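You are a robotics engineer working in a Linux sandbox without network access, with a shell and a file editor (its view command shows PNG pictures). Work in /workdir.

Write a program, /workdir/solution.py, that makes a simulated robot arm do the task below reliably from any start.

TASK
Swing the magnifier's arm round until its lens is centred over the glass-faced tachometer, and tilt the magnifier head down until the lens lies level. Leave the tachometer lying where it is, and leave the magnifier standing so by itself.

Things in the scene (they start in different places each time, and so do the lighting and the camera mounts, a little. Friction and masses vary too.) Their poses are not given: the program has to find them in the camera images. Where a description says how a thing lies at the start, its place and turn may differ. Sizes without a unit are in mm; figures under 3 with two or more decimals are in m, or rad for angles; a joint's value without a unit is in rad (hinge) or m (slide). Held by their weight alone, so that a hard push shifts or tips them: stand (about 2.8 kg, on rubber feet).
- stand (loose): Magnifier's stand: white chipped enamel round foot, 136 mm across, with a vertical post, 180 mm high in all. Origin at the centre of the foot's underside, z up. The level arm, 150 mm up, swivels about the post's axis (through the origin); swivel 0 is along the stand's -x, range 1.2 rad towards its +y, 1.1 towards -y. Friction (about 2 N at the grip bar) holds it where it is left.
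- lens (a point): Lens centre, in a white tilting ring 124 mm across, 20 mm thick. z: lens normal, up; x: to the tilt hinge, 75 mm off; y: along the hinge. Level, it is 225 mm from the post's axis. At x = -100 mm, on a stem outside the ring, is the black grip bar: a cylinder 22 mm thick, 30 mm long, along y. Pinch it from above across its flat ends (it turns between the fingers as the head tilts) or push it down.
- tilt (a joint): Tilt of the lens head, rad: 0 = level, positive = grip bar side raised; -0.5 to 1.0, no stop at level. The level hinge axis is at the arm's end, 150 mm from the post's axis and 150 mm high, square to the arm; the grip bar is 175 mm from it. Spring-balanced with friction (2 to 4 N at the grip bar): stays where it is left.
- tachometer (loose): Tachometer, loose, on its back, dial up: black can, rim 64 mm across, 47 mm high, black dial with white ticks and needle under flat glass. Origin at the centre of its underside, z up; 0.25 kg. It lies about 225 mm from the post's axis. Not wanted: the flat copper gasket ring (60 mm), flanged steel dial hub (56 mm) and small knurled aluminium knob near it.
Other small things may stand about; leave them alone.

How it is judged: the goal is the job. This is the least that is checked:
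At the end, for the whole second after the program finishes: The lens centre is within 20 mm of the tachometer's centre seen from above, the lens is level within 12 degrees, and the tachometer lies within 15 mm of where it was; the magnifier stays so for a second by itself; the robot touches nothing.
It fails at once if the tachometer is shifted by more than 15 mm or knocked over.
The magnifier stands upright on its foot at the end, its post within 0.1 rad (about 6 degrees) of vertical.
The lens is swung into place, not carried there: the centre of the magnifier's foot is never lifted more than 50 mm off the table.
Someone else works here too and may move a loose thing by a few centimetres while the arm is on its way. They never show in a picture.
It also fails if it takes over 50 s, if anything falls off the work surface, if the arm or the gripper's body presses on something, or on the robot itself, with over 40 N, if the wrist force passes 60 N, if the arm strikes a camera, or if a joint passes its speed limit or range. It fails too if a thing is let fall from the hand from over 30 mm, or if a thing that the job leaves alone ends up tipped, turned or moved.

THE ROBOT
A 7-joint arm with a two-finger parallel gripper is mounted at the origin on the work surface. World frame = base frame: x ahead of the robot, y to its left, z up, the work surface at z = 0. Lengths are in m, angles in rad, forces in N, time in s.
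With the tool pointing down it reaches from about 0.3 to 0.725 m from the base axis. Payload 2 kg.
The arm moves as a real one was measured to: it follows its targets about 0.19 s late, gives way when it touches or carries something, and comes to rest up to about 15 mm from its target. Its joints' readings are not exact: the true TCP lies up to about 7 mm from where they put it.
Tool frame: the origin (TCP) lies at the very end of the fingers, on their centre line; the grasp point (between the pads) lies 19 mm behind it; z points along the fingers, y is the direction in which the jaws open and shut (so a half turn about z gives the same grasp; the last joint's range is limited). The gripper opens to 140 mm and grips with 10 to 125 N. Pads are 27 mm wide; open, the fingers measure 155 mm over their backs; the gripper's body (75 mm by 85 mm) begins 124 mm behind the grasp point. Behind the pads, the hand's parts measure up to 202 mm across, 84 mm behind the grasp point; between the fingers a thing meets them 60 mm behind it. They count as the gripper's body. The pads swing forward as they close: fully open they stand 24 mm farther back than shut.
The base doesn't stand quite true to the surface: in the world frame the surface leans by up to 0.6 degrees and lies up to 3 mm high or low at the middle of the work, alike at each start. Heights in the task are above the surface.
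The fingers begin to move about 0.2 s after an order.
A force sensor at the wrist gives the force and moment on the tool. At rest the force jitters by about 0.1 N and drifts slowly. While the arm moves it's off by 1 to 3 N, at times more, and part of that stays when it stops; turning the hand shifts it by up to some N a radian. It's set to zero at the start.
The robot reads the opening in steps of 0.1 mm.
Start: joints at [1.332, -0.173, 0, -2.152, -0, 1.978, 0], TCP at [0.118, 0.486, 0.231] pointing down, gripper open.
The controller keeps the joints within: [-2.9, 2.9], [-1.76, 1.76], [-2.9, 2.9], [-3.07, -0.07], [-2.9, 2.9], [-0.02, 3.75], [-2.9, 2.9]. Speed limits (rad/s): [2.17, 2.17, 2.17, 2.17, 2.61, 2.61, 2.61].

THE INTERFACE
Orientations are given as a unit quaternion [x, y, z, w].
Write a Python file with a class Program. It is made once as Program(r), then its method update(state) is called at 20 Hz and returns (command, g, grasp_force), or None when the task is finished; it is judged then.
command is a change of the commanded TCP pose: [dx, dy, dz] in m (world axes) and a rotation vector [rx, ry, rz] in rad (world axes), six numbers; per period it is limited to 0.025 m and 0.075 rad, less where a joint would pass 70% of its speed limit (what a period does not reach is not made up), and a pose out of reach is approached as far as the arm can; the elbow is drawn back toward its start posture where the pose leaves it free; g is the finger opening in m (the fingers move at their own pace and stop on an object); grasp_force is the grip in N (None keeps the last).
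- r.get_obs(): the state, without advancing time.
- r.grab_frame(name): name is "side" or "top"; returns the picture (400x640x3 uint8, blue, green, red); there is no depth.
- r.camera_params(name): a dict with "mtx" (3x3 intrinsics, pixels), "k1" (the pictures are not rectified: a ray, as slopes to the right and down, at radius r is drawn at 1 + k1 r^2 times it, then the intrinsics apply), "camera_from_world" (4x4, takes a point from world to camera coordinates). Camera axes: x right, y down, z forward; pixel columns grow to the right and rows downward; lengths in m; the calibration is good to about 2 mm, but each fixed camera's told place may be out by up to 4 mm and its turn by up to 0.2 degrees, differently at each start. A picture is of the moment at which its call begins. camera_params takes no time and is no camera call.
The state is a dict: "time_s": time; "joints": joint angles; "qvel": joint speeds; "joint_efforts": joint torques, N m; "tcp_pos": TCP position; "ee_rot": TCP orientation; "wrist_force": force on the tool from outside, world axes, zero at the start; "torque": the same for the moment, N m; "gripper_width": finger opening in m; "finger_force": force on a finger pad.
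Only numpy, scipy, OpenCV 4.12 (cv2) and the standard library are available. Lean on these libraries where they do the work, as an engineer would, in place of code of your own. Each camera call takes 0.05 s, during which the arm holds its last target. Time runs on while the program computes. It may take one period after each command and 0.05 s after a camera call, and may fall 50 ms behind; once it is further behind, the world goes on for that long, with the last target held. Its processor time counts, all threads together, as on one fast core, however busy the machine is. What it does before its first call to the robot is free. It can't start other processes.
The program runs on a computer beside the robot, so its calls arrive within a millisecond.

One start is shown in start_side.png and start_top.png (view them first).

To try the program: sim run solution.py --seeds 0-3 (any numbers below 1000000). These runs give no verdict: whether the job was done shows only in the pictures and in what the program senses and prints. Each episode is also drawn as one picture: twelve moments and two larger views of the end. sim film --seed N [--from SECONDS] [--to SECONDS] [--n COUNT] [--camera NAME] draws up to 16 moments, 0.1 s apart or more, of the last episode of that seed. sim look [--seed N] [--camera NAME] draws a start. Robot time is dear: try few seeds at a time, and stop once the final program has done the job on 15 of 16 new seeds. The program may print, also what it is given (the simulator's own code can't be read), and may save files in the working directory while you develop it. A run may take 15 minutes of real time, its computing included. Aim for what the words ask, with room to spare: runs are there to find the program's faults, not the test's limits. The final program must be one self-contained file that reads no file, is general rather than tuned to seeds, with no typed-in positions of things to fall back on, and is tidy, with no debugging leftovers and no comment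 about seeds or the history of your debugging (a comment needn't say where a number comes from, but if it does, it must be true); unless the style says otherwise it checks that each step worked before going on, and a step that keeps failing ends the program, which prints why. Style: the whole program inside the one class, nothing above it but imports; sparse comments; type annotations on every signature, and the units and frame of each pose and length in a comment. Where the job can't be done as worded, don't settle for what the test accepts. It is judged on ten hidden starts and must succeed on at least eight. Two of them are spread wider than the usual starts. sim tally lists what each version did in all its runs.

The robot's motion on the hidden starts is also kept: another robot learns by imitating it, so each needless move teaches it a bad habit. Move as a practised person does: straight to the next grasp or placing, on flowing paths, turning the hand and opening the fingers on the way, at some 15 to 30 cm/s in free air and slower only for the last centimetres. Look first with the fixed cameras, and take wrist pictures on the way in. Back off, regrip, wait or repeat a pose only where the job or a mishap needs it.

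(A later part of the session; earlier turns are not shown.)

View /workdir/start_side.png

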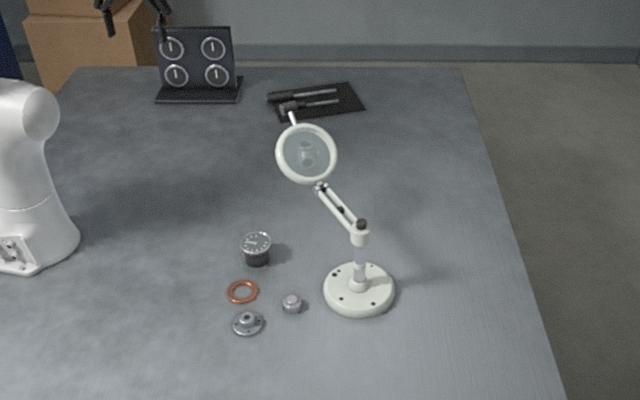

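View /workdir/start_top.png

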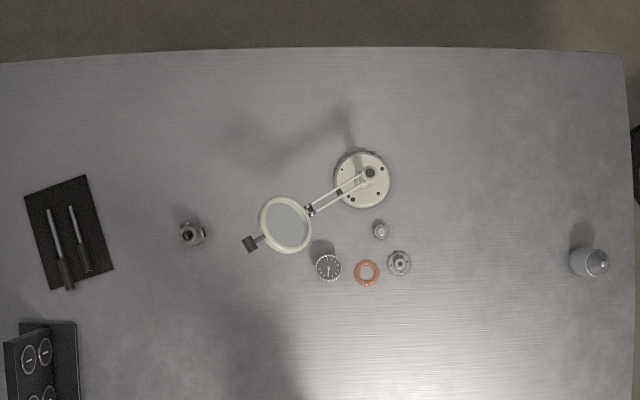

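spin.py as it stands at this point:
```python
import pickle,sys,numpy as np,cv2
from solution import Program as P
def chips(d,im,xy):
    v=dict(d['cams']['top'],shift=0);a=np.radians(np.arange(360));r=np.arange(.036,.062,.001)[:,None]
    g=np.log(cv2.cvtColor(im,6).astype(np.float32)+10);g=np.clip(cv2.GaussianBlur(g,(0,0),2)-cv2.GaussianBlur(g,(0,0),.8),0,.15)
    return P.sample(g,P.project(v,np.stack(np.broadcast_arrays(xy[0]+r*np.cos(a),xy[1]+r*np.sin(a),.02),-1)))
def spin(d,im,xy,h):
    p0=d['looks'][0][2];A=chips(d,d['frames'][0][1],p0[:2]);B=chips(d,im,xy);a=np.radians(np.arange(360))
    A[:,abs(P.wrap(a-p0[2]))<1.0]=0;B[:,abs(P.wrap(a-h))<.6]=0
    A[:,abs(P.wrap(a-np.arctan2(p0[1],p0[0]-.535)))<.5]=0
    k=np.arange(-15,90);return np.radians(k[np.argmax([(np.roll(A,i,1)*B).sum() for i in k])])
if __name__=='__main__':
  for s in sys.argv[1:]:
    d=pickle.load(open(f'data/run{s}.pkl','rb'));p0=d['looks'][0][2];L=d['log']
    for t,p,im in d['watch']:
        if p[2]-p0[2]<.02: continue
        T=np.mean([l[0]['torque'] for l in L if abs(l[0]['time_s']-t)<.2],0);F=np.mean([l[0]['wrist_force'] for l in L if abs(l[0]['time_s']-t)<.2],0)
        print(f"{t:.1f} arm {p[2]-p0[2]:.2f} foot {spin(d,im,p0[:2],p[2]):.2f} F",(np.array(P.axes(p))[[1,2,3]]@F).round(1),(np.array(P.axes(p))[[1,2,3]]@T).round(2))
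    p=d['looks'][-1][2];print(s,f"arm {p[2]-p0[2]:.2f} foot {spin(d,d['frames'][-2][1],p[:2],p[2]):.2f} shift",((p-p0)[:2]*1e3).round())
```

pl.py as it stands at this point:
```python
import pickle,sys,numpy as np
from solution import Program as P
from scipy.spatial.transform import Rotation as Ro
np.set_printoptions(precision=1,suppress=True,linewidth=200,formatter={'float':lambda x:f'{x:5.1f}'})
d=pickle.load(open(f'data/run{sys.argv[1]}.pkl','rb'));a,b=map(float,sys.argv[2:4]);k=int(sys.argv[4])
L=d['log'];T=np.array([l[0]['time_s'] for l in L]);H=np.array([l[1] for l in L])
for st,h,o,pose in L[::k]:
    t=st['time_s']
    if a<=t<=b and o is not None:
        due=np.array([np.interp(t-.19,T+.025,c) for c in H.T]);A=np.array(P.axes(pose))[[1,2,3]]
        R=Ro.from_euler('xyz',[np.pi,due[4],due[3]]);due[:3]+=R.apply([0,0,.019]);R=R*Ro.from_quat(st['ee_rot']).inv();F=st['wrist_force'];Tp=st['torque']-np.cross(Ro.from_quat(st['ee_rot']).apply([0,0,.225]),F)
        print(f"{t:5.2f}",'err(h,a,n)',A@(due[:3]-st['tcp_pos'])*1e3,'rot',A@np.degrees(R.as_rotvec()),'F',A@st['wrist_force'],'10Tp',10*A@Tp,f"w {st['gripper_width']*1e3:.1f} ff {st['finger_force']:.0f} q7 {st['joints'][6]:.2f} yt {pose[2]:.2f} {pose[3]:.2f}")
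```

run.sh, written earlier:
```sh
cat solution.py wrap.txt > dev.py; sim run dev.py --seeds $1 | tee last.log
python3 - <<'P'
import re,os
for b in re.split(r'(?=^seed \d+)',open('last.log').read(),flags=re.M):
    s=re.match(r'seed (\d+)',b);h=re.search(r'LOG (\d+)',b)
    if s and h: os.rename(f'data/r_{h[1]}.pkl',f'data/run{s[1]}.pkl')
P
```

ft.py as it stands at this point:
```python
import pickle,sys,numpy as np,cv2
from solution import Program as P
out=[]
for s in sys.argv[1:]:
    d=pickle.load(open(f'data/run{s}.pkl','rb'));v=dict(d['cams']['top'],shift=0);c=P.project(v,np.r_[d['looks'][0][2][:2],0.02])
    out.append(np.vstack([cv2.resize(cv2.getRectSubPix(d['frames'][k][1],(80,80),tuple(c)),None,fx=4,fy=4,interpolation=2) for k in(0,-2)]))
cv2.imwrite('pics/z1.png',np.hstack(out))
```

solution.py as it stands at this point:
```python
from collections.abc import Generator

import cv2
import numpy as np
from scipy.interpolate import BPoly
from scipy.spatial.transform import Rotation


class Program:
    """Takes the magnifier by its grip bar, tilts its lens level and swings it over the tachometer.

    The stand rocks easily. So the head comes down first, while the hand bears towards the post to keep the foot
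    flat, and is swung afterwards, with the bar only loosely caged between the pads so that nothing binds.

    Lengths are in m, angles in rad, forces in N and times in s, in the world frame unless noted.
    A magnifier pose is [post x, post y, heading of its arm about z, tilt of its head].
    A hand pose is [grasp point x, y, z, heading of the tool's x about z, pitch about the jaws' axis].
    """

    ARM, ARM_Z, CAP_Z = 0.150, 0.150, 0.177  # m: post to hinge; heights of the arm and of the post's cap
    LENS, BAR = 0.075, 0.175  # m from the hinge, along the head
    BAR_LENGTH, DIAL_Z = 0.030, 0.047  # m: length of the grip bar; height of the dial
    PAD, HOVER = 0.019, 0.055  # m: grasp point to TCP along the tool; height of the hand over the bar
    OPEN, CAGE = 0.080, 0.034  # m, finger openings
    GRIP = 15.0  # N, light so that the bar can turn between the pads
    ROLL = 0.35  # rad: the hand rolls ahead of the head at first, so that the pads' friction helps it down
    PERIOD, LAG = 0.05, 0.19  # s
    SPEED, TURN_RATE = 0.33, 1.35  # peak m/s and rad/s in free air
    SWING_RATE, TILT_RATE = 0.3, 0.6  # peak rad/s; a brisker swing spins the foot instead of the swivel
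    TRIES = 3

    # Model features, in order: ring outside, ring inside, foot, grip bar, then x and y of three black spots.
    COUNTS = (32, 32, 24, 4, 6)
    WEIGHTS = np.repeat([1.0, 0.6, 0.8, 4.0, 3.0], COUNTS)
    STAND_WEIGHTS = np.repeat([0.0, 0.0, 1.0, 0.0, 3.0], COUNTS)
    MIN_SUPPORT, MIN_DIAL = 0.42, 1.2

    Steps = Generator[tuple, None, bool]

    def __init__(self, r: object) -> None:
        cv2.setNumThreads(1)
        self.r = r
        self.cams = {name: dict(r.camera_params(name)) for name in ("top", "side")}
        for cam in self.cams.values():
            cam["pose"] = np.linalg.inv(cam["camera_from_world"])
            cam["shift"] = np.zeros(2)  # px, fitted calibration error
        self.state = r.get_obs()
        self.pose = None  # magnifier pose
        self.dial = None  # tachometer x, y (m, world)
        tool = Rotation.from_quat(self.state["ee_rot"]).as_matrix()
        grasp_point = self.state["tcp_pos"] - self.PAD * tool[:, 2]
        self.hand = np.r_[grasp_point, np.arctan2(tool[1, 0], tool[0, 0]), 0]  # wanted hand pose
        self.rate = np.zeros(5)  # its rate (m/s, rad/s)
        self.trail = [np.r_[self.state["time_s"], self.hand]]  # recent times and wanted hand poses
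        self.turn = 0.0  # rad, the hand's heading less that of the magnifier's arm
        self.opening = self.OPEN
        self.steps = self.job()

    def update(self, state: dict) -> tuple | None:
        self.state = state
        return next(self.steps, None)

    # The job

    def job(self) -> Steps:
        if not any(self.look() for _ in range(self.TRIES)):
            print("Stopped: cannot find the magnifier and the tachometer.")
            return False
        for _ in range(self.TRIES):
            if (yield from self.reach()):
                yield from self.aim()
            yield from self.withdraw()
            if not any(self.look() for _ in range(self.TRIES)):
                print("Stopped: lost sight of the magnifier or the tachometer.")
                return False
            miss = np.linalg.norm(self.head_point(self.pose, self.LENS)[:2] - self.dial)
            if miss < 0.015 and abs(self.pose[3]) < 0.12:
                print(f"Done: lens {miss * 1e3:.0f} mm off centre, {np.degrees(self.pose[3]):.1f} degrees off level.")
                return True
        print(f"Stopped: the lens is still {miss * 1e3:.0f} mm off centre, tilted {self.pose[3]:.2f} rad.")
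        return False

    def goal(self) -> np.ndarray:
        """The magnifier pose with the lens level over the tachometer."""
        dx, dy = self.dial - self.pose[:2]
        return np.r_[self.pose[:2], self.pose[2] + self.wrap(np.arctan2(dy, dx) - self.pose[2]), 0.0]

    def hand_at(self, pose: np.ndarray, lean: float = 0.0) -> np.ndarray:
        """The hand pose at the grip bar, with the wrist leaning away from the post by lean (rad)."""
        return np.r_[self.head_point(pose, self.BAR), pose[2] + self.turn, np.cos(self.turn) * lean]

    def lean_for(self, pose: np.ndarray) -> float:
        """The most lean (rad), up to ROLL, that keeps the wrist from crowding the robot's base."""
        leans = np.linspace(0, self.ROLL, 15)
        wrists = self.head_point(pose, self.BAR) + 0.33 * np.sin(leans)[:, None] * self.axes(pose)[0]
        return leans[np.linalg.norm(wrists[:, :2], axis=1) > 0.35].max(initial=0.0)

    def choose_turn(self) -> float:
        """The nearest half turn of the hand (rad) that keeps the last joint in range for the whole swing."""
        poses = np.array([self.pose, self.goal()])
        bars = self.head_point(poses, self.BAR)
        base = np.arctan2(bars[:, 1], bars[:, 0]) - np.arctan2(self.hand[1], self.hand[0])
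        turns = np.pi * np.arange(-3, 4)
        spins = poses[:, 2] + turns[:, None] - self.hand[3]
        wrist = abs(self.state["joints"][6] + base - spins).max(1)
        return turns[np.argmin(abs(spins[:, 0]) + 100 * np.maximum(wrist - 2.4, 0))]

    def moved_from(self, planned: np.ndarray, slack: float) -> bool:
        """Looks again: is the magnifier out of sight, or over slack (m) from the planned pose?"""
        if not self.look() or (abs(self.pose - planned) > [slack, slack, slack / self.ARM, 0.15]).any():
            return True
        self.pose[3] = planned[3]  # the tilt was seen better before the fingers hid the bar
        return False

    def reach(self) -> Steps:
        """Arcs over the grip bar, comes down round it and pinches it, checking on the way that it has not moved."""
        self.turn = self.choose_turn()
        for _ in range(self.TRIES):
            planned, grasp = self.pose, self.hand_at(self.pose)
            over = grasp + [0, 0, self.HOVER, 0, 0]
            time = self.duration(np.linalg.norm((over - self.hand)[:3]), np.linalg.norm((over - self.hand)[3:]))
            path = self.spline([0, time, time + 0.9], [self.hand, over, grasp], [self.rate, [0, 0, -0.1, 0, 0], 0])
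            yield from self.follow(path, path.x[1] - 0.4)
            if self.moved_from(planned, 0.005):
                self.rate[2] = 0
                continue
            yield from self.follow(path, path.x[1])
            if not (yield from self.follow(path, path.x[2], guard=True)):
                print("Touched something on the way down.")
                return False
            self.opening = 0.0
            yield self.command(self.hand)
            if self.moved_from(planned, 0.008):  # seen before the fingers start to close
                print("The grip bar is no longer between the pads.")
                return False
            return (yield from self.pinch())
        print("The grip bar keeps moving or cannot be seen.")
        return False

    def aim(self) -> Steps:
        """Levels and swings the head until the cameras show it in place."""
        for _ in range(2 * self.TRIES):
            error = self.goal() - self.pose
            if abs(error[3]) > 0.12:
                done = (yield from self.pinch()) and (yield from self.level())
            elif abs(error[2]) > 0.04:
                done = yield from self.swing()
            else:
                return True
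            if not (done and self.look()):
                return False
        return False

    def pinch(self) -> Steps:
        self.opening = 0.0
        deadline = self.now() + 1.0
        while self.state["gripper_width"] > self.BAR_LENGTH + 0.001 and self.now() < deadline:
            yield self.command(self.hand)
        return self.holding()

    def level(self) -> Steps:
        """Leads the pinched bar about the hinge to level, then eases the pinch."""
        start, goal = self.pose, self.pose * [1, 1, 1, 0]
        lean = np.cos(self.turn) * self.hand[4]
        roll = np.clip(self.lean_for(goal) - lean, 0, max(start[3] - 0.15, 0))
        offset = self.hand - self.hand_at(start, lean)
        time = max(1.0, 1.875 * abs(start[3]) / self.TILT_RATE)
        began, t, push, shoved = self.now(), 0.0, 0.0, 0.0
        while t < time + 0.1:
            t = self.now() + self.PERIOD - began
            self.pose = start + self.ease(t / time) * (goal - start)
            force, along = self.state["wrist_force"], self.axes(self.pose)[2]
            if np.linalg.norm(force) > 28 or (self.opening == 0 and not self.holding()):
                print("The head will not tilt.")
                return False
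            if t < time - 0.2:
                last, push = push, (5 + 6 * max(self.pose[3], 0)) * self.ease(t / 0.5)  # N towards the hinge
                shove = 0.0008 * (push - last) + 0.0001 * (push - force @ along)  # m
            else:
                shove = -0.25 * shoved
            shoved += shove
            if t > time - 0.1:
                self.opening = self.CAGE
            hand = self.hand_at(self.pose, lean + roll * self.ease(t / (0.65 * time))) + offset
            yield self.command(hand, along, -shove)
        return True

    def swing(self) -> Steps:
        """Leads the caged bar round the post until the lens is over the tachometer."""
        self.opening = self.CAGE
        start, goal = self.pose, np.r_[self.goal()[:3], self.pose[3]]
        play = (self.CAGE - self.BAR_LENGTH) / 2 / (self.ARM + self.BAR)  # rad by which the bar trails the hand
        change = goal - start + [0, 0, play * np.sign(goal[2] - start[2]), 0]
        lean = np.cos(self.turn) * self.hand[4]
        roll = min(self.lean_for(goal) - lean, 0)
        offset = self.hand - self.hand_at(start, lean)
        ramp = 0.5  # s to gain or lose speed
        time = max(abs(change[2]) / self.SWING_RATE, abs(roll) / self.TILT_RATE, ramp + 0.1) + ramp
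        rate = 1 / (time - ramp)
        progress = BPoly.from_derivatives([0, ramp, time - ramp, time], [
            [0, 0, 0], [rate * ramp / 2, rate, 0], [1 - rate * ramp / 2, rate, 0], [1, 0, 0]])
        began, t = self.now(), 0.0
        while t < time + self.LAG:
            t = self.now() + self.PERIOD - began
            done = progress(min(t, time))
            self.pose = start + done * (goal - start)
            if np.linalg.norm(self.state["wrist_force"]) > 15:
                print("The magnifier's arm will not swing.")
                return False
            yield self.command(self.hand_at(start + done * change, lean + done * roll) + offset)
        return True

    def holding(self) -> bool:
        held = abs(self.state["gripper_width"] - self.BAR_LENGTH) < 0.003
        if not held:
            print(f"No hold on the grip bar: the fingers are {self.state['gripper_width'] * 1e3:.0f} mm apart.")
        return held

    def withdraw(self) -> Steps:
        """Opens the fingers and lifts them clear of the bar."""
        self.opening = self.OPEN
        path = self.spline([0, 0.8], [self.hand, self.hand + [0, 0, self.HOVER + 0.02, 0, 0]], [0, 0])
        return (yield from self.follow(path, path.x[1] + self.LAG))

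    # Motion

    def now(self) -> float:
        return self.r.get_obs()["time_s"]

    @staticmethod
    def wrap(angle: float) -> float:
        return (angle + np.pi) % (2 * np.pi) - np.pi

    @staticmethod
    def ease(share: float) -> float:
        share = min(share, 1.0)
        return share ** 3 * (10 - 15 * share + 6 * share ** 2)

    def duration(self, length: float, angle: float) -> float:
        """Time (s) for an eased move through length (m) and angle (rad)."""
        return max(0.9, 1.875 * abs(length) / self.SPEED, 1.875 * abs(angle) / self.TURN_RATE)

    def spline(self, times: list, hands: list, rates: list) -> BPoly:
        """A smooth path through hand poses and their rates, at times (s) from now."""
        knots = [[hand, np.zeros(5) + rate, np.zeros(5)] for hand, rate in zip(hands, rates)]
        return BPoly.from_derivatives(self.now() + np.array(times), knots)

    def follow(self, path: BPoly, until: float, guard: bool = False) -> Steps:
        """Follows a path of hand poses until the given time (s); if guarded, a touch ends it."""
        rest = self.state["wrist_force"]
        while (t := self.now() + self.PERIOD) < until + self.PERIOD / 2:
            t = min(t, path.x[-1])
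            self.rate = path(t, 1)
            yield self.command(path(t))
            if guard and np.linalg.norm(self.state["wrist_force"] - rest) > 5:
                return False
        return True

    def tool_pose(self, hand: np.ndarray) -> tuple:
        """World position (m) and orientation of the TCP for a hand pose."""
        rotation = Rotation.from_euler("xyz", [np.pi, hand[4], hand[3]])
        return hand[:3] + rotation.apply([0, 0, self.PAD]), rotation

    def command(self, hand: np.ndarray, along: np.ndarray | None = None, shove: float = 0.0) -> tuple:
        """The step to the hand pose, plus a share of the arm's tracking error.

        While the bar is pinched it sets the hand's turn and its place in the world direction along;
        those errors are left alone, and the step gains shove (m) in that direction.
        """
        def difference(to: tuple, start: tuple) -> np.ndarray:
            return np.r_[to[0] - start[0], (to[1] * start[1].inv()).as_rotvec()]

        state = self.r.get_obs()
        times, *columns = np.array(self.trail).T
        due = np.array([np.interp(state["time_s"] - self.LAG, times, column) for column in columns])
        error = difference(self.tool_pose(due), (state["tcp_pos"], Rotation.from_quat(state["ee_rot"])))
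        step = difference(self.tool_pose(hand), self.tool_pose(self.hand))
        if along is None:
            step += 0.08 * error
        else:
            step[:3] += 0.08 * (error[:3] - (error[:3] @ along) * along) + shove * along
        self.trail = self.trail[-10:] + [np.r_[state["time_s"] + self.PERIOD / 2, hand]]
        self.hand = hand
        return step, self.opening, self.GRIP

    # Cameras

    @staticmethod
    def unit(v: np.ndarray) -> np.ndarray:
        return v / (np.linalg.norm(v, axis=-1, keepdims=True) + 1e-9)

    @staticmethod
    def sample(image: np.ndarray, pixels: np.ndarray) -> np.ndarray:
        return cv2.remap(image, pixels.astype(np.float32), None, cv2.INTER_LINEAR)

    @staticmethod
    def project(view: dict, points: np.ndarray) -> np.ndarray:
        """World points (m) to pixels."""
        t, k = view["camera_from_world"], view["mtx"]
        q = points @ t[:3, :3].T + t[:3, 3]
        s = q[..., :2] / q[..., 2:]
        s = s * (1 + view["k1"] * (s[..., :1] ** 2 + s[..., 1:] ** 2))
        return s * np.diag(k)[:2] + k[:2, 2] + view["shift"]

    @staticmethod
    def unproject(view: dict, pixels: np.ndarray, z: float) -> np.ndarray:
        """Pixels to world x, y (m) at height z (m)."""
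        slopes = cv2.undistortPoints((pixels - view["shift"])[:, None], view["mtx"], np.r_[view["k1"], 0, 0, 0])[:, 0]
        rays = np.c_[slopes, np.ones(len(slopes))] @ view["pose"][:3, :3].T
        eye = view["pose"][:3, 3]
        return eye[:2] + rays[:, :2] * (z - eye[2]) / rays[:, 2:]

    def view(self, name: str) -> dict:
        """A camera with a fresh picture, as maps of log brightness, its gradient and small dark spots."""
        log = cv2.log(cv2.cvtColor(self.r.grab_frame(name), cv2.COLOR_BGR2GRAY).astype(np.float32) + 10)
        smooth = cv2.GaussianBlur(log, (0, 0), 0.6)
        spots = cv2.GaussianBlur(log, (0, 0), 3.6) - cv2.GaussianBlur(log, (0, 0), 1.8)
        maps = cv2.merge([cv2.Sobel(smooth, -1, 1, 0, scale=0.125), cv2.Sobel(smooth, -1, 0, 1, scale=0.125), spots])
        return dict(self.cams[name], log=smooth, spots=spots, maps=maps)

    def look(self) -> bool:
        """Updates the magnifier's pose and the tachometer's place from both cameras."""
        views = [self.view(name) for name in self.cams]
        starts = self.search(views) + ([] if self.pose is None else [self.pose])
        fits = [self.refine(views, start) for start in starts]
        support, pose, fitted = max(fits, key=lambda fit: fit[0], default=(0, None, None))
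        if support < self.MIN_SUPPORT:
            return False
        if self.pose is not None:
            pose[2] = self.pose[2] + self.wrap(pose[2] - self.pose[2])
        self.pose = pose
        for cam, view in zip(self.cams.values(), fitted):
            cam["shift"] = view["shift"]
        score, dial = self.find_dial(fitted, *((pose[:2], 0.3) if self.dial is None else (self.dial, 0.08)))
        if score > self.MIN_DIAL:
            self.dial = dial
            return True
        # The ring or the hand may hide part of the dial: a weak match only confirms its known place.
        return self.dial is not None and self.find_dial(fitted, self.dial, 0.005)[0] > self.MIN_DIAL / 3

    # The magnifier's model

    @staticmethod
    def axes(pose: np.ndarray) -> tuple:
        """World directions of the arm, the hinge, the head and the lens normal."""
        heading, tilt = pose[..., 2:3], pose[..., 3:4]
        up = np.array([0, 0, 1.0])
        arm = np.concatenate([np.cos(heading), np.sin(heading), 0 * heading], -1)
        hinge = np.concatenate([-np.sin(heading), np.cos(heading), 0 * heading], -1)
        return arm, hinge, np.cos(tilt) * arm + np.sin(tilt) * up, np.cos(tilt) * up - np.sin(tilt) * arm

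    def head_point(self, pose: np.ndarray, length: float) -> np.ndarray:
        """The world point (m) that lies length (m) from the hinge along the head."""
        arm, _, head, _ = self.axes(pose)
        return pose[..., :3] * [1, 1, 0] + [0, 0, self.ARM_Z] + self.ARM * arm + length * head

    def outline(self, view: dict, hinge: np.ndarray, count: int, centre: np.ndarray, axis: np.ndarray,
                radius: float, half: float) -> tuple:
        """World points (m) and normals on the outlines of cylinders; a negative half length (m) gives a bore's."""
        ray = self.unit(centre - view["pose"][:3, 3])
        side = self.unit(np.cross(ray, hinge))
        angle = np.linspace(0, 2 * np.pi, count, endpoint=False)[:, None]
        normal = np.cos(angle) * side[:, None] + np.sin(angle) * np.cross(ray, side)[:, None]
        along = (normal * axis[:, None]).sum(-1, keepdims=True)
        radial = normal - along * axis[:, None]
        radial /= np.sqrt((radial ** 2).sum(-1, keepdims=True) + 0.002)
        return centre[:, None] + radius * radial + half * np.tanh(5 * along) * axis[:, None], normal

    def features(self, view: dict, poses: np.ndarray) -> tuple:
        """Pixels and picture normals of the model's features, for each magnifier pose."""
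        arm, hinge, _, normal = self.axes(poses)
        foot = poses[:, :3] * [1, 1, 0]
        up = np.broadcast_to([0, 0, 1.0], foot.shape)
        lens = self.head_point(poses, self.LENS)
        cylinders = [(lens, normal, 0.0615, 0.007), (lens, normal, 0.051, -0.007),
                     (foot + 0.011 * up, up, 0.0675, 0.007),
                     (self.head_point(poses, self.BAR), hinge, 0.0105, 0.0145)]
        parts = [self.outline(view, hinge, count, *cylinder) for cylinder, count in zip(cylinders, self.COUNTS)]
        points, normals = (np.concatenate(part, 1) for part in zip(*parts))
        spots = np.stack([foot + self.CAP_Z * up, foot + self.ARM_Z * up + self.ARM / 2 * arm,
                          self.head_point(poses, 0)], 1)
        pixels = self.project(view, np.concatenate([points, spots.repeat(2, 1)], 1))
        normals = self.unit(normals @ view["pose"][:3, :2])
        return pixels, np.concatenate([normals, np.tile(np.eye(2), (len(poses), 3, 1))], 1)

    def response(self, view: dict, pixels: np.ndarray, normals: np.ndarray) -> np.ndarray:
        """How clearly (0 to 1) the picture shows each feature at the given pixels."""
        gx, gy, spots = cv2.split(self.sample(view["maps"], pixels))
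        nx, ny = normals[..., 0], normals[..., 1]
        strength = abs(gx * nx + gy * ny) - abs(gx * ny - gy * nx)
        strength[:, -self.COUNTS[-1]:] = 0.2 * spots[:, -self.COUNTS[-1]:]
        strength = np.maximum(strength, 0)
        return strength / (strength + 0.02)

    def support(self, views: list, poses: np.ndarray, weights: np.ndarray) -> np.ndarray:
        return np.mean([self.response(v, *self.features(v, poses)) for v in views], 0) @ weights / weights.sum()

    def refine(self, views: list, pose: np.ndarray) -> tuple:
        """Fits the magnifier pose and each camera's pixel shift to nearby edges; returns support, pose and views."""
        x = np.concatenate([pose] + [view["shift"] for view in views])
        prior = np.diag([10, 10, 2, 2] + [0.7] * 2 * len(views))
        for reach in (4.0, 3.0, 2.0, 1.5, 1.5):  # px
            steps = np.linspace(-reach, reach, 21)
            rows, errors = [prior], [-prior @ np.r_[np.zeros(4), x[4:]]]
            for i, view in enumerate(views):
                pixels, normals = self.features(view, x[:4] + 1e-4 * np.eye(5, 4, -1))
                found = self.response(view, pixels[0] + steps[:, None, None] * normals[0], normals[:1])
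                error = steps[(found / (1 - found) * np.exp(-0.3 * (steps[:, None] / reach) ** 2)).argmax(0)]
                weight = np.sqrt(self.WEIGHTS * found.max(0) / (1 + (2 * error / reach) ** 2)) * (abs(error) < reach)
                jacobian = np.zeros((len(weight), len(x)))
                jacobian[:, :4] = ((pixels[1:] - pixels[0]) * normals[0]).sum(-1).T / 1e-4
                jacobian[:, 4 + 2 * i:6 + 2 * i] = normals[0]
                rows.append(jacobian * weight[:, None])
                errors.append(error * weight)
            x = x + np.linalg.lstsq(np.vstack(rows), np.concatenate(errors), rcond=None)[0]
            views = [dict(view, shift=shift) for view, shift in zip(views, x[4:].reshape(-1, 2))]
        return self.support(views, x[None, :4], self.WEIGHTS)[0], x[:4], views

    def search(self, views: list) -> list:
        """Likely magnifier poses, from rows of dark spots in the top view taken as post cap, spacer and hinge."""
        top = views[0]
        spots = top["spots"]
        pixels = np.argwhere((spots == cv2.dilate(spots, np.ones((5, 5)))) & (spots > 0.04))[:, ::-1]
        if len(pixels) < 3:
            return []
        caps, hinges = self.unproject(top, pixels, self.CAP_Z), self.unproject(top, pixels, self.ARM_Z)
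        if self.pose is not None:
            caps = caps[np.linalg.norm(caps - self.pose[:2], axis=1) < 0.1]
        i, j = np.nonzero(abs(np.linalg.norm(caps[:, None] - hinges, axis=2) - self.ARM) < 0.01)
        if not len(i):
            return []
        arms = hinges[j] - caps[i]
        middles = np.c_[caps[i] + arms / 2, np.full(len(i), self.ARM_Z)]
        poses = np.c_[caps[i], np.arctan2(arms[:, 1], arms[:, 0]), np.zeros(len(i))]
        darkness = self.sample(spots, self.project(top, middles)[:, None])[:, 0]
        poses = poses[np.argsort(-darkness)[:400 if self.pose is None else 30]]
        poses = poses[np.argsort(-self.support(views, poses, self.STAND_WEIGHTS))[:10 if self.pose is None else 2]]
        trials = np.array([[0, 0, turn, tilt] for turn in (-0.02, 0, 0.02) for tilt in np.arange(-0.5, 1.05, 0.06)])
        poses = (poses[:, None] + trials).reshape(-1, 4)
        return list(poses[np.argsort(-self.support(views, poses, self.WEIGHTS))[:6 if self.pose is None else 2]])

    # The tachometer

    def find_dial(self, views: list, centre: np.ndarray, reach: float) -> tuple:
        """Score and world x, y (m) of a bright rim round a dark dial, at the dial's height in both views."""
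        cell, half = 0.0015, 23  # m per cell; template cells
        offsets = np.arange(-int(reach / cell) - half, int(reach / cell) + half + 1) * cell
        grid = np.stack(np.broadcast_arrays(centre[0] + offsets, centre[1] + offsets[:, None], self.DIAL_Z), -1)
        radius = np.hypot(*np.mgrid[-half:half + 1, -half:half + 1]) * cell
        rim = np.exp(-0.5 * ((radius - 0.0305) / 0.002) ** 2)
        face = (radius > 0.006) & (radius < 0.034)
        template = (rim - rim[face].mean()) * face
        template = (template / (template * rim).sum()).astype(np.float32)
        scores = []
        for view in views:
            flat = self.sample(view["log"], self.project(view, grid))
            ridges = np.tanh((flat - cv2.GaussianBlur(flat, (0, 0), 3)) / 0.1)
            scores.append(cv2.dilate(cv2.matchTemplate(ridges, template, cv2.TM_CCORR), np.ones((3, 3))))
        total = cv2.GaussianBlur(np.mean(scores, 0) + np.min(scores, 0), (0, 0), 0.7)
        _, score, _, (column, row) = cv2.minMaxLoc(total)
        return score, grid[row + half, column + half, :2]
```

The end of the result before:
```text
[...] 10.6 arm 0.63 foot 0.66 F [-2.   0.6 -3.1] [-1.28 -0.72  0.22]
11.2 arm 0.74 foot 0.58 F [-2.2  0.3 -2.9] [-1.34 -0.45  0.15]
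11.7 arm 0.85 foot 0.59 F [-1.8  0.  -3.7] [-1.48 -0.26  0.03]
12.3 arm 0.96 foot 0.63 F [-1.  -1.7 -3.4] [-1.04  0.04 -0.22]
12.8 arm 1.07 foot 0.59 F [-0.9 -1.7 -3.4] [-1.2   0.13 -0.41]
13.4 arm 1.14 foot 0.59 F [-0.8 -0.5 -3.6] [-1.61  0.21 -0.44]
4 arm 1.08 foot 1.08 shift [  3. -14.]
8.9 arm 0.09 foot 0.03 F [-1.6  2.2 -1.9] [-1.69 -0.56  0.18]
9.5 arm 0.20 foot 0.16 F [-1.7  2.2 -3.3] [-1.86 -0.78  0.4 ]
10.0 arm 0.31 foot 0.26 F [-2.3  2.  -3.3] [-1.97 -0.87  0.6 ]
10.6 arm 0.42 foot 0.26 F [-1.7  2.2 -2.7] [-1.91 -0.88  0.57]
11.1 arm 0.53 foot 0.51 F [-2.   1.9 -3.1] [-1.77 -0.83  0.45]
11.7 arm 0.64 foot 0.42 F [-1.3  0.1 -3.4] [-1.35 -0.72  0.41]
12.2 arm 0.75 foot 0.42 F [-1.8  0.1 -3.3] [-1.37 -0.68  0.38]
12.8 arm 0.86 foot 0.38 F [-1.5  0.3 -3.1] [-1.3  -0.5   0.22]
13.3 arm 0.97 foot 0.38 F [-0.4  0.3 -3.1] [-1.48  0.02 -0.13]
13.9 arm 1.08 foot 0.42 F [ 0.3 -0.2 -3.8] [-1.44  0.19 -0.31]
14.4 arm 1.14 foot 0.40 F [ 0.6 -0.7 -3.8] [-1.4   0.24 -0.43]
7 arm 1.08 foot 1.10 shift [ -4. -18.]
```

```bash
cd /workdir; cat > df.py <<'E'
import pickle,sys,numpy as np,cv2
o=[]
for s in sys.argv[1:]:
    d=pickle.load(open(f'data/run{s}.pkl','rb'));g=lambda k:cv2.cvtColor(d['frames'][k][1],6)
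    im=cv2.merge([g(0),g(6),g(6)]);cv2.putText(im,s,(10,30),0,1,(255,255,255),2);o.append(im)
while len(o)%3:o.append(o[0]*0)
cv2.imwrite('pics/z1.png',np.vstack([np.hstack(o[i:i+3]) for i in range(0,len(o),3)]))
E
python3 df.py 0 1 2 3 4 5 6 7 8
```

View /workdir/pics/z1.png

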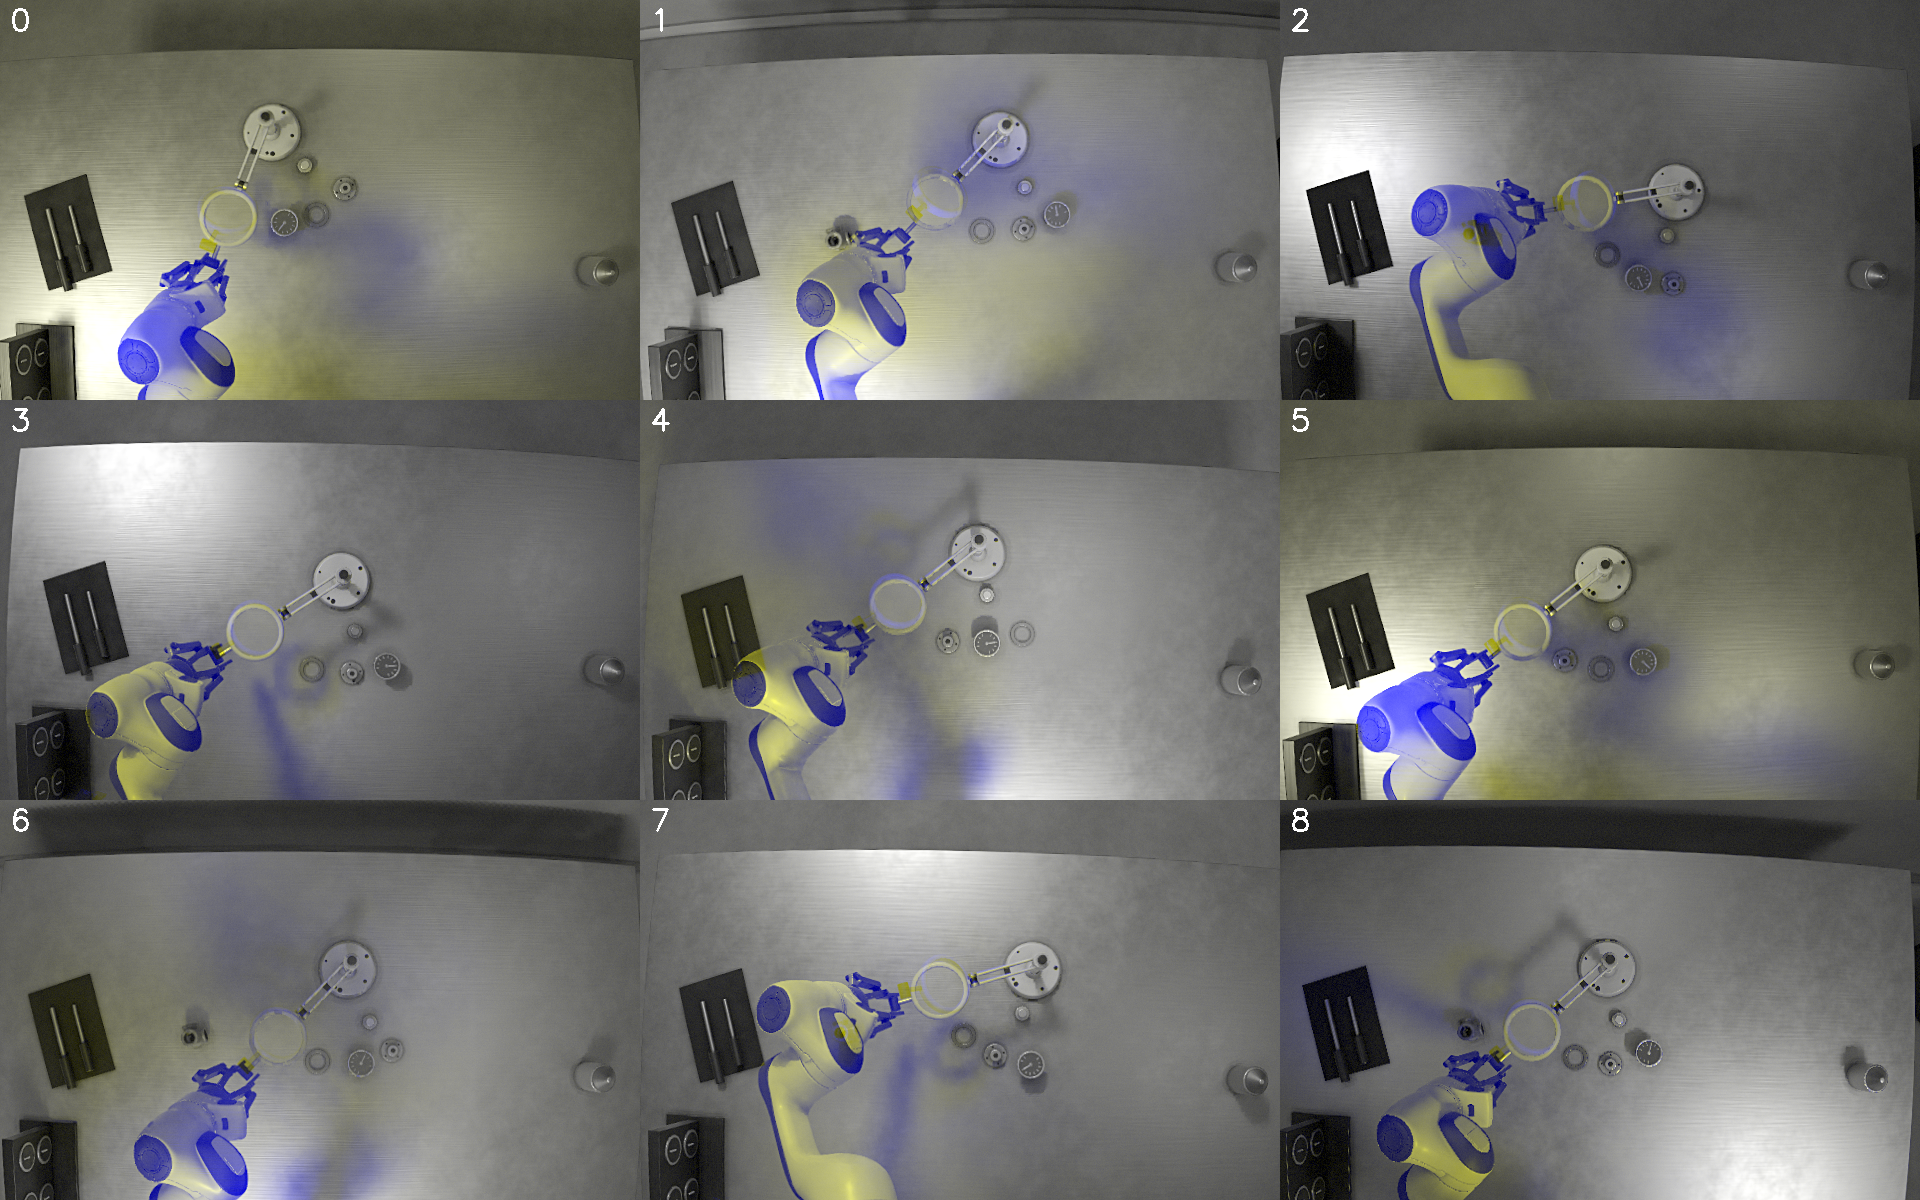

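```bash
cd /workdir; python3 - <<'E'
s=open('solution.py').read()
def rep(a,b):
    global s
    assert a in s,a
    s=s.replace(a,b)
def between(a,b,new):
    global s
    i=s.index(a);j=s.index(b,i);s=s[:i]+new+s[j:]
rep("    SWING_RATE, TILT_RATE = 0.3, 0.6  # peak rad/s; a brisker swing spins the foot instead of the swivel\n","    SWING_RATE, TILT_RATE = 0.45, 0.6  # peak rad/s\n    FEEDBACK = 0.08  # share of the tracking error made good per period\n")
rep("MIN_SUPPORT, MIN_DIAL = 0.42, 1.2","MIN_SUPPORT = 0.42\n    DIAL_FAINT, DIAL_FOUND, DIAL_CLEAR = 0.35, 0.8, 1.2  # match scores")
rep("        self.dial = None  # tachometer x, y (m, world)\n","        self.dial = None  # tachometer x, y (m, world)\n        self.dial_seen = False\n")
between("            if not any(self.look() for _ in range(self.TRIES)):\n                print(\"Stopped: lost","    def hand_at",'''            if not any(self.look() and self.dial_seen for _ in range(self.TRIES)):
                print("Stopped: lost sight of the magnifier or the tachometer.")
                return False
            result = f"{self.miss() * 1e3:.0f} mm off centre and {np.degrees(self.pose[3]):.1f} degrees off level"
            if self.miss() < 0.016 and abs(self.pose[3]) < 0.15:
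                print(f"Done: the lens is {result}.")
                return True
        print(f"Stopped: the lens is still {result}.")
        return False

    def miss(self) -> float:
        """Distance (m) from the lens centre to the tachometer's, seen from above."""
        return float(np.linalg.norm(self.head_point(self.pose, self.LENS)[:2] - self.dial))

    def goal(self) -> np.ndarray:
        """The magnifier pose with the lens level over the tachometer; the post stays unless that is off its arc."""
        line = self.dial - self.pose[:2]
        excess = np.linalg.norm(line) - self.ARM - self.LENS
        slide = excess - 0.004 * np.sign(excess) if abs(excess) > 0.012 else 0.0
        heading = self.pose[2] + self.wrap(np.arctan2(line[1], line[0]) - self.pose[2])
        return np.r_[self.pose[:2] + slide * self.unit(line), heading, 0.0]

''')
rep("elif abs(error[2]) > 0.04:","elif abs(error[2]) > 0.04 or self.miss() > 0.014:")
between("    def level","    def holding",'''    def level(self) -> Steps:
        """Leads the pinched bar about the hinge to level, then takes the load off it and eases the pinch."""
        start, goal = self.pose, self.pose * [1, 1, 1, 0]
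        lean = np.cos(self.turn) * self.hand[4]
        roll = np.clip(self.lean_for(goal) - lean, 0, max(start[3] - 0.15, 0))
        offset = self.hand - self.hand_at(start, lean)
        time = max(1.0, 1.875 * abs(start[3]) / self.TILT_RATE)
        began, t, push, nudged = self.now(), 0.0, 0.0, np.zeros(3)
        while t < time + 0.1:
            t = self.now() + self.PERIOD - began
            self.pose = start + self.ease(t / time) * (goal - start)
            force, along = self.state["wrist_force"], self.axes(self.pose)[2]
            if np.linalg.norm(force) > 28 or (self.opening == 0 and not self.holding()):
                print("The head will not tilt.")
                return False
            if t < time - 0.15:
                # Along the head the hinge fixes the hand's place, so there the force is steered instead.
                last, push = push, (5 + 6 * max(self.pose[3], 0)) * self.ease(t / 0.5)  # N towards the hinge
                shove = 0.0008 * (push - last) + 0.0001 * (push - force @ along)  # m
                error = self.tracking_error()[:3]
                nudge = self.FEEDBACK * (error - (error @ along) * along) - shove * along
            else:
                nudge = -0.25 * nudged
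            nudged += nudge
            if t > time - 0.05:
                self.opening = self.CAGE
            hand = self.hand_at(self.pose, lean + roll * self.ease(t / (0.65 * time))) + offset
            yield self.command(hand, nudge)
        return True

    def swing(self) -> Steps:
        """Leads the bar round the post to the goal: caged, or pinched if the stand has to slide as well."""
        start, goal = self.pose, np.r_[self.goal()[:3], self.pose[3]]
        change = goal - start
        slide = np.linalg.norm(change[:2])
        self.opening = 0.0 if slide else self.CAGE
        if not slide:
            change[2] += np.sign(change[2]) * (self.CAGE - self.BAR_LENGTH) / 2 / (self.ARM + self.BAR)  # the play
        lean = np.cos(self.turn) * self.hand[4]
        roll = min(lean, *map(self.lean_for, np.linspace(start, goal, 6))) - lean
        offset = self.hand - self.hand_at(start, lean)
        ramp = 0.6  # s to gain or lose speed
        time = max(abs(change[2]) / self.SWING_RATE, slide / 0.02, ramp + 0.1) + ramp
        rate = 1 / (time - ramp)
        progress = BPoly.from_derivatives([0, ramp, time - ramp, time], [
            [0, 0, 0], [rate * ramp / 2, rate, 0], [1 - rate * ramp / 2, rate, 0], [1, 0, 0]])
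        began, t = self.now(), 0.0
        while t < time + self.LAG:
            t = self.now() + self.PERIOD - began
            done = progress(min(t, time))
            self.pose = start + done * (goal - start)
            if np.linalg.norm(self.state["wrist_force"]) > 20:
                print("The magnifier's arm will not swing.")
                return False
            hand = self.hand_at(start + done * change, lean + roll * self.ease(t / min(time, 2.0))) + offset
            yield self.command(hand)
        return True

''')
between("    def command(","    # Cameras",'''    @staticmethod
    def difference(to: tuple, start: tuple) -> np.ndarray:
        """Shift (m) and rotation vector (rad), in world axes, between two TCP poses."""
        return np.r_[to[0] - start[0], (to[1] * start[1].inv()).as_rotvec()]

    def tracking_error(self) -> np.ndarray:
        """From the TCP to where it was wanted one lag ago (m, rad, world axes)."""
        state = self.r.get_obs()
        times, *columns = np.array(self.trail).T
        due = np.array([np.interp(state["time_s"] - self.LAG, times, column) for column in columns])
        return self.difference(self.tool_pose(due), (state["tcp_pos"], Rotation.from_quat(state["ee_rot"])))

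    def command(self, hand: np.ndarray, nudge: np.ndarray | None = None) -> tuple:
        """The step to the hand pose, plus feedback on the tracking error or, in its place, a nudge (m, world)."""
        step = self.difference(self.tool_pose(hand), self.tool_pose(self.hand))
        step += self.FEEDBACK * self.tracking_error() if nudge is None else np.r_[nudge, 0, 0, 0]
        self.trail = self.trail[-10:] + [np.r_[self.now() + self.PERIOD / 2, hand]]
        self.hand = hand
        return step, self.opening, self.GRIP

''')
between("        score, dial = self.find_dial(fitted","    # The magnifier's model",'''        self.track_dial(fitted)
        return self.dial is not None

''')
between("    def find_dial","        cell, half",'''    def track_dial(self, views: list) -> None:
        """Finds the dial near the lens's arc; once known, it counts as moved only on clear evidence."""
        if self.dial is None:
            score, place = self.find_dial(views, self.pose[:2], 0.17, 0.28)
            self.dial = place if score > self.DIAL_FOUND else None
            return
        here, _ = self.find_dial(views, self.dial, 0, 0.006)
        score, place = self.find_dial(views, self.dial, 0, 0.08)
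        moved = score > max(self.DIAL_CLEAR, 2 * here)
        if moved:
            self.dial = place
        self.dial_seen = moved or here > self.DIAL_FAINT

    def find_dial(self, views: list, centre: np.ndarray, near: float, far: float) -> tuple:
        """Score and world x, y (m) of the best bright rim round a dark face, near to far (m) from centre."""
''')
rep("np.arange(-int(reach / cell) - half, int(reach / cell) + half + 1)","np.arange(-int(far / cell) - half, int(far / cell) + half + 1)")
rep('''        _, score, _, (column, row) = cv2.minMaxLoc(total)
        return score, grid[row + half, column + half, :2]''','''        places = grid[half:-half, half:-half, :2]
        distance = np.linalg.norm(places - centre, axis=2)
        _, score, _, (column, row) = cv2.minMaxLoc(total, np.uint8((near <= distance) & (distance <= far)))
        return score, places[row, column]''')
open('solution.py','w').write(s)
w=open('wrap.txt').read()
w=w.replace("s.ds=o[0]","s.ds.append(round(o[0],2))").replace("s.ds=0","s.ds=[]").replace("{s.ds:.2f}","{s.ds}").replace("WATCH=1","WATCH=0;np.set_printoptions(suppress=True)")
open('wrap.txt','w').write(w)
E
cat > exp.txt <<'E'

_P2=Program
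class Program(_P2):
    FAKE=None
    def track_dial(s,v):
        if s.FAKE is not None: s.dial=s.dial-s.FAKE
        super().track_dial(v)
        if s.FAKE is None and s.dial_seen: s.FAKE=OFF*s.unit(s.dial-s.pose[:2])
        if s.FAKE is not None: s.dial=s.dial+s.FAKE
    def look(s):
        first=s.pose is None; ok=super().look()
        if first: s.pose=s.pose+[.02,-.025,0.05,0]
        return ok
E
(cat exp.txt; echo OFF=0.032)>e1.txt; (cat exp.txt; echo OFF=-0.032)>e2.txt
F='grep -v -e LOG -e drawn'
bash run.sh 3 | $F; bash run.sh 6 e1.txt | $F;  bash run.sh 5 e2.txt | $F; python3 spin.py 3 6 5; python3 pl.py 6 6 16 4
```

```text
seed 3: ran (13.26 s, 0.11 s of it while the program computed)
  peaks (forces smoothed over 0.04 s; joint_speed as a share of its limit): {'wrist_N': 5.85, 'joint_speed': 0.41}
  printed:
    0.00-0.21 True pose [ 0.659 -0.029  2.157  0.528] dial [ 0.458 -0.14 ] R 0.230 sup [0.67, 0.66, 0.64, 0.67, 0.64, 0.63] ds [2.17]
    3.01-3.11 True pose [ 0.659 -0.029  2.156  0.516] dial [ 0.458 -0.14 ] R 0.230 sup [0.67, 0.67, 0.68] ds [2.17, 2.17]
    4.36-4.46 True pose [ 0.659 -0.029  2.152  0.514] dial [ 0.458 -0.14 ] R 0.230 sup [0.62, 0.61, 0.62] ds [2.12, 2.12]
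    6.56-6.66 True pose [ 0.658 -0.028  2.171  0.103] dial [ 0.458 -0.14 ] R 0.230 sup [0.7, 0.7, 0.7] ds [2.15, 2.15]
    10.76-10.86 True pose [ 0.654 -0.031  3.663  0.063] dial [ 0.458 -0.14 ] R 0.224 sup [0.66, 0.66, 0.6] ds [1.16, 1.16]
    11.86-11.96 True pose [ 0.653 -0.031  3.666  0.056] dial [ 0.458 -0.14 ] R 0.224 sup [0.72, 0.73, 0.73] ds [1.04, 1.03]
    Done: the lens is 3 mm off centre and 3.2 degrees off level.
1 run
seed 6: ran (12.38 s, 0.13 s of it while the program computed)
  peaks (forces smoothed over 0.04 s; joint_speed as a share of its limit): {'wrist_N': 7.78, 'joint_speed': 0.45}
  printed:
    0.00-0.23 True pose [ 0.728 -0.097  2.426  0.505] dial [ 0.487 -0.105] R 0.241 sup [0.63, 0.63, 0.63, 0.62, 0.61, 0.63] ds [1.93]
    2.93-3.03 True pose [ 0.707 -0.073  2.372  0.489] dial [ 0.456 -0.11 ] R 0.254 sup [0.57, 0.6, 0.22] ds [1.75, 1.75]
    3.53-3.63 True pose [ 0.707 -0.073  2.367  0.487] dial [ 0.456 -0.11 ] R 0.254 sup [0.58, 0.57, 0.58] ds [1.82, 1.82]
    4.88-4.98 True pose [ 0.708 -0.072  2.381  0.547] dial [ 0.456 -0.11 ] R 0.256 sup [0.58, 0.59, 0.58] ds [1.71, 1.71]
    6.93-7.03 True pose [ 0.707 -0.073  2.373  0.06 ] dial [ 0.456 -0.11 ] R 0.254 sup [0.6, 0.6, 0.59] ds [1.57, 1.57]
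    9.88-9.98 True pose [ 0.683 -0.063  3.32   0.096] dial [ 0.456 -0.11 ] R 0.232 sup [0.53, 0.51, 0.48] ds [1.03, 1.03]
    10.98-11.08 True pose [ 0.684 -0.063  3.316  0.111] dial [ 0.456 -0.11 ] R 0.233 sup [0.6, 0.6, 0.6] ds [1.16, 1.16]
    Done: the lens is 10 mm off centre and 6.4 degrees off level.
1 run
seed 5: ran (13.94 s, 0.09 s of it while the program computed)
  peaks (forces smoothed over 0.04 s; joint_speed as a share of its limit): {'wrist_N': 13.12, 'joint_speed': 0.41}
  printed:
    0.00-0.19 True pose [ 0.702 -0.038  2.274  0.757] dial [ 0.471 -0.103] R 0.240 sup [0.7, 0.7, 0.7, 0.68, 0.68, 0.7] ds [2.35]
    2.84-2.94 True pose [ 0.682 -0.013  2.218  0.73 ] dial [ 0.5  -0.09] R 0.197 sup [0.62, 0.61, 0.21] ds [2.3, 2.3]
    3.44-3.54 True pose [ 0.682 -0.013  2.22   0.732] dial [ 0.5  -0.09] R 0.198 sup [0.62, 0.6, 0.62] ds [2.3, 2.3]
    4.79-4.89 True pose [ 0.683 -0.013  2.226  0.751] dial [ 0.5  -0.09] R 0.198 sup [0.62, 0.6, 0.61] ds [2.24, 2.23]
    7.59-7.69 True pose [ 0.682 -0.013  2.23   0.045] dial [ 0.5  -0.09] R 0.198 sup [0.71, 0.7, 0.71] ds [1.99, 1.98]
    11.44-11.54 True pose [ 0.706 -0.024  3.486  0.077] dial [ 0.5  -0.09] R 0.216 sup [0.71, 0.67, 0.61] ds [1.36, 1.36]
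    12.54-12.64 True pose [ 0.707 -0.021  3.491  0.063] dial [ 0.5  -0.09] R 0.218 sup [0.73, 0.73, 0.74] ds [1.33, 1.33]
    Done: the lens is 9 mm off centre and 3.6 degrees off level.
1 run
3 arm 1.51 foot 1.08 shift [-6. -2.]
6 arm 0.89 foot 1.50 shift [-44.  34.]
5 arm 1.22 foot 0.77 shift [ 5. 16.]
 6.13 err(h,a,n) [  6.9  -1.9   2.2] rot [  3.3   0.2  -0.0] F [  1.6   2.5   3.4] 10Tp [ -6.7  -0.8  -2.2] w 29.6 ff 15 q7 1.33 yt 2.38 0.16
 6.33 err(h,a,n) [  6.9  -2.2   0.7] rot [  2.5   0.7  -0.3] F [ -0.5   2.5   3.5] 10Tp [ -4.0   0.0  -0.9] w 29.6 ff 15 q7 1.44 yt 2.38 0.07
 6.53 err(h,a,n) [  5.4  -1.8  -4.4] rot [  1.8   1.2  -0.9] F [ -0.8   3.0   3.8] 10Tp [ -7.0  -0.7   1.0] w 29.6 ff 15 q7 1.47 yt 2.38 0.01
 6.73 err(h,a,n) [  3.4  -2.2  -5.4] rot [  1.7   1.4  -1.2] F [ -2.0   2.6   3.7] 10Tp [ -8.0   1.1   1.4] w 29.6 ff 16 q7 1.48 yt 2.38 0.00
 6.93 err(h,a,n) [  3.3  -3.5  -4.3] rot [  1.5   1.2  -1.3] F [ -0.3  -0.4   3.7] 10Tp [ -5.2  -0.2   1.4] w 29.6 ff 15 q7 1.49 yt 2.37 0.06
 7.23 err(h,a,n) [  1.7  -5.6   2.4] rot [  1.7   0.8  -0.7] F [  0.5  -0.3   0.0] 10Tp [ -8.4  -0.9   0.7] w 34.0 ff 0 q7 1.50 yt 2.39 0.06
 7.43 err(h,a,n) [  6.3  -5.0   2.7] rot [  1.4   0.8  -0.2] F [ -1.3   1.3   2.7] 10Tp [ -9.5  -2.1   0.6] w 29.5 ff 20 q7 1.50 yt 2.44 0.06
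 7.63 err(h,a,n) [ 17.1  -1.5   3.3] rot [  0.4   0.7   1.2] F [ -2.8   4.7   2.1] 10Tp [-10.8  -3.7  -2.2] w 29.5 ff 20 q7 1.47 yt 2.53 0.06
 7.83 err(h,a,n) [ 17.1   4.6   2.9] rot [ -0.7  -0.1   1.7] F [ -2.4   5.5   1.1] 10Tp [ -9.5 -10.4   0.7] w 29.5 ff 20 q7 1.34 yt 2.62 0.06
 8.03 err(h,a,n) [  5.1   9.1   2.4] rot [ -0.8  -0.7   1.1] F [ -1.3   2.4  -1.7] 10Tp [ -7.3 -10.5   3.9] w 29.5 ff 22 q7 1.12 yt 2.71 0.06
 8.23 err(h,a,n) [ -3.4  11.3   1.9] rot [ -1.1  -0.4   0.4] F [ -1.9  -2.0  -1.9] 10Tp [ -4.8  -4.1   2.6] w 29.5 ff 21 q7 0.89 yt 2.80 0.06
 8.43 err(h,a,n) [ -8.3  11.7  -1.4] rot [ -1.5  -0.4   0.1] F [ -2.3  -4.0  -0.9] 10Tp [ -0.6  -0.5   1.4] w 29.5 ff 21 q7 0.68 yt 2.89 0.06
 8.63 err(h,a,n) [ -9.2  10.3  -3.8] rot [ -1.6  -0.3   0.1] F [  0.2  -5.4  -1.1] 10Tp [  4.0  -3.3   1.4] w 29.5 ff 21 q7 0.50 yt 2.98 0.06
 8.83 err(h,a,n) [ -6.6   7.5  -2.9] rot [ -1.5  -0.1   0.2] F [  0.2  -7.9  -0.6] 10Tp [  3.6   0.2   0.2] w 29.5 ff 20 q7 0.33 yt 3.07 0.06
 9.03 err(h,a,n) [ -1.8   4.7  -1.5] rot [ -1.1   0.2   0.3] F [  0.6  -7.8   0.2] 10Tp [  3.9   1.8  -0.4] w 29.5 ff 20 q7 0.17 yt 3.16 0.06
 9.23 err(h,a,n) [  3.2   2.1  -1.2] rot [ -0.6   0.6   0.3] F [  2.6  -6.9  -1.1] 10Tp [  4.7   0.8  -0.8] w 29.5 ff 20 q7 0.01 yt 3.24 0.06
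 9.43 err(h,a,n) [  7.0  -0.5  -2.3] rot [ -0.7   0.8   0.4] F [  0.9  -7.5  -2.4] 10Tp [  2.2   7.3  -1.7] w 29.5 ff 21 q7 -0.14 yt 3.28 0.06
 9.63 err(h,a,n) [  5.1  -3.4  -1.9] rot [ -0.4   0.4  -0.2] F [  0.7  -6.6  -1.5] 10Tp [  4.2   3.4  -0.9] w 29.5 ff 20 q7 -0.24 yt 3.29 0.06
 9.83 err(h,a,n) [  0.6  -4.7  -1.3] rot [ -0.0  -0.1  -0.9] F [ -0.2  -5.2   0.3] 10Tp [  5.4  -0.4  -0.2] w 29.5 ff 20 q7 -0.27 yt 3.29 0.06
10.13 err(h,a,n) [  0.4  -5.0  -0.8] rot [  0.4  -0.2  -1.0] F [ -0.8  -4.4   1.0] 10Tp [  4.3  -0.0  -0.1] w 29.5 ff 20 q7 -0.29 yt 3.32 0.10
10.33 err(h,a,n) [ -0.2 -13.0   6.2] rot [  1.7  -0.0  -0.8] F [  0.3   0.5  -1.4] 10Tp [ -0.5  -0.7   0.2] w 64.3 ff 0 q7 -0.30 yt 3.32 0.10
10.53 err(h,a,n) [ -3.5 -13.3  16.7] rot [  2.6   0.0  -0.3] F [ -0.7  -1.1  -1.6] 10Tp [ -3.3   1.9  -0.2] w 80.0 ff 0 q7 -0.32 yt 3.32 0.10
10.73 err(h,a,n) [ -4.8  -6.1  12.0] rot [  2.0  -0.1  -0.1] F [  1.0  -0.5  -0.9] 10Tp [ -1.5  -2.2   0.2] w 80.0 ff 0 q7 -0.33 yt 3.32 0.10
10.93 err(h,a,n) [ -3.8  -2.2  -0.1] rot [  0.9  -0.2  -0.0] F [  0.3   0.8   1.2] 10Tp [  0.1  -0.9   0.0] w 80.0 ff 0 q7 -0.34 yt 3.32 0.10
```

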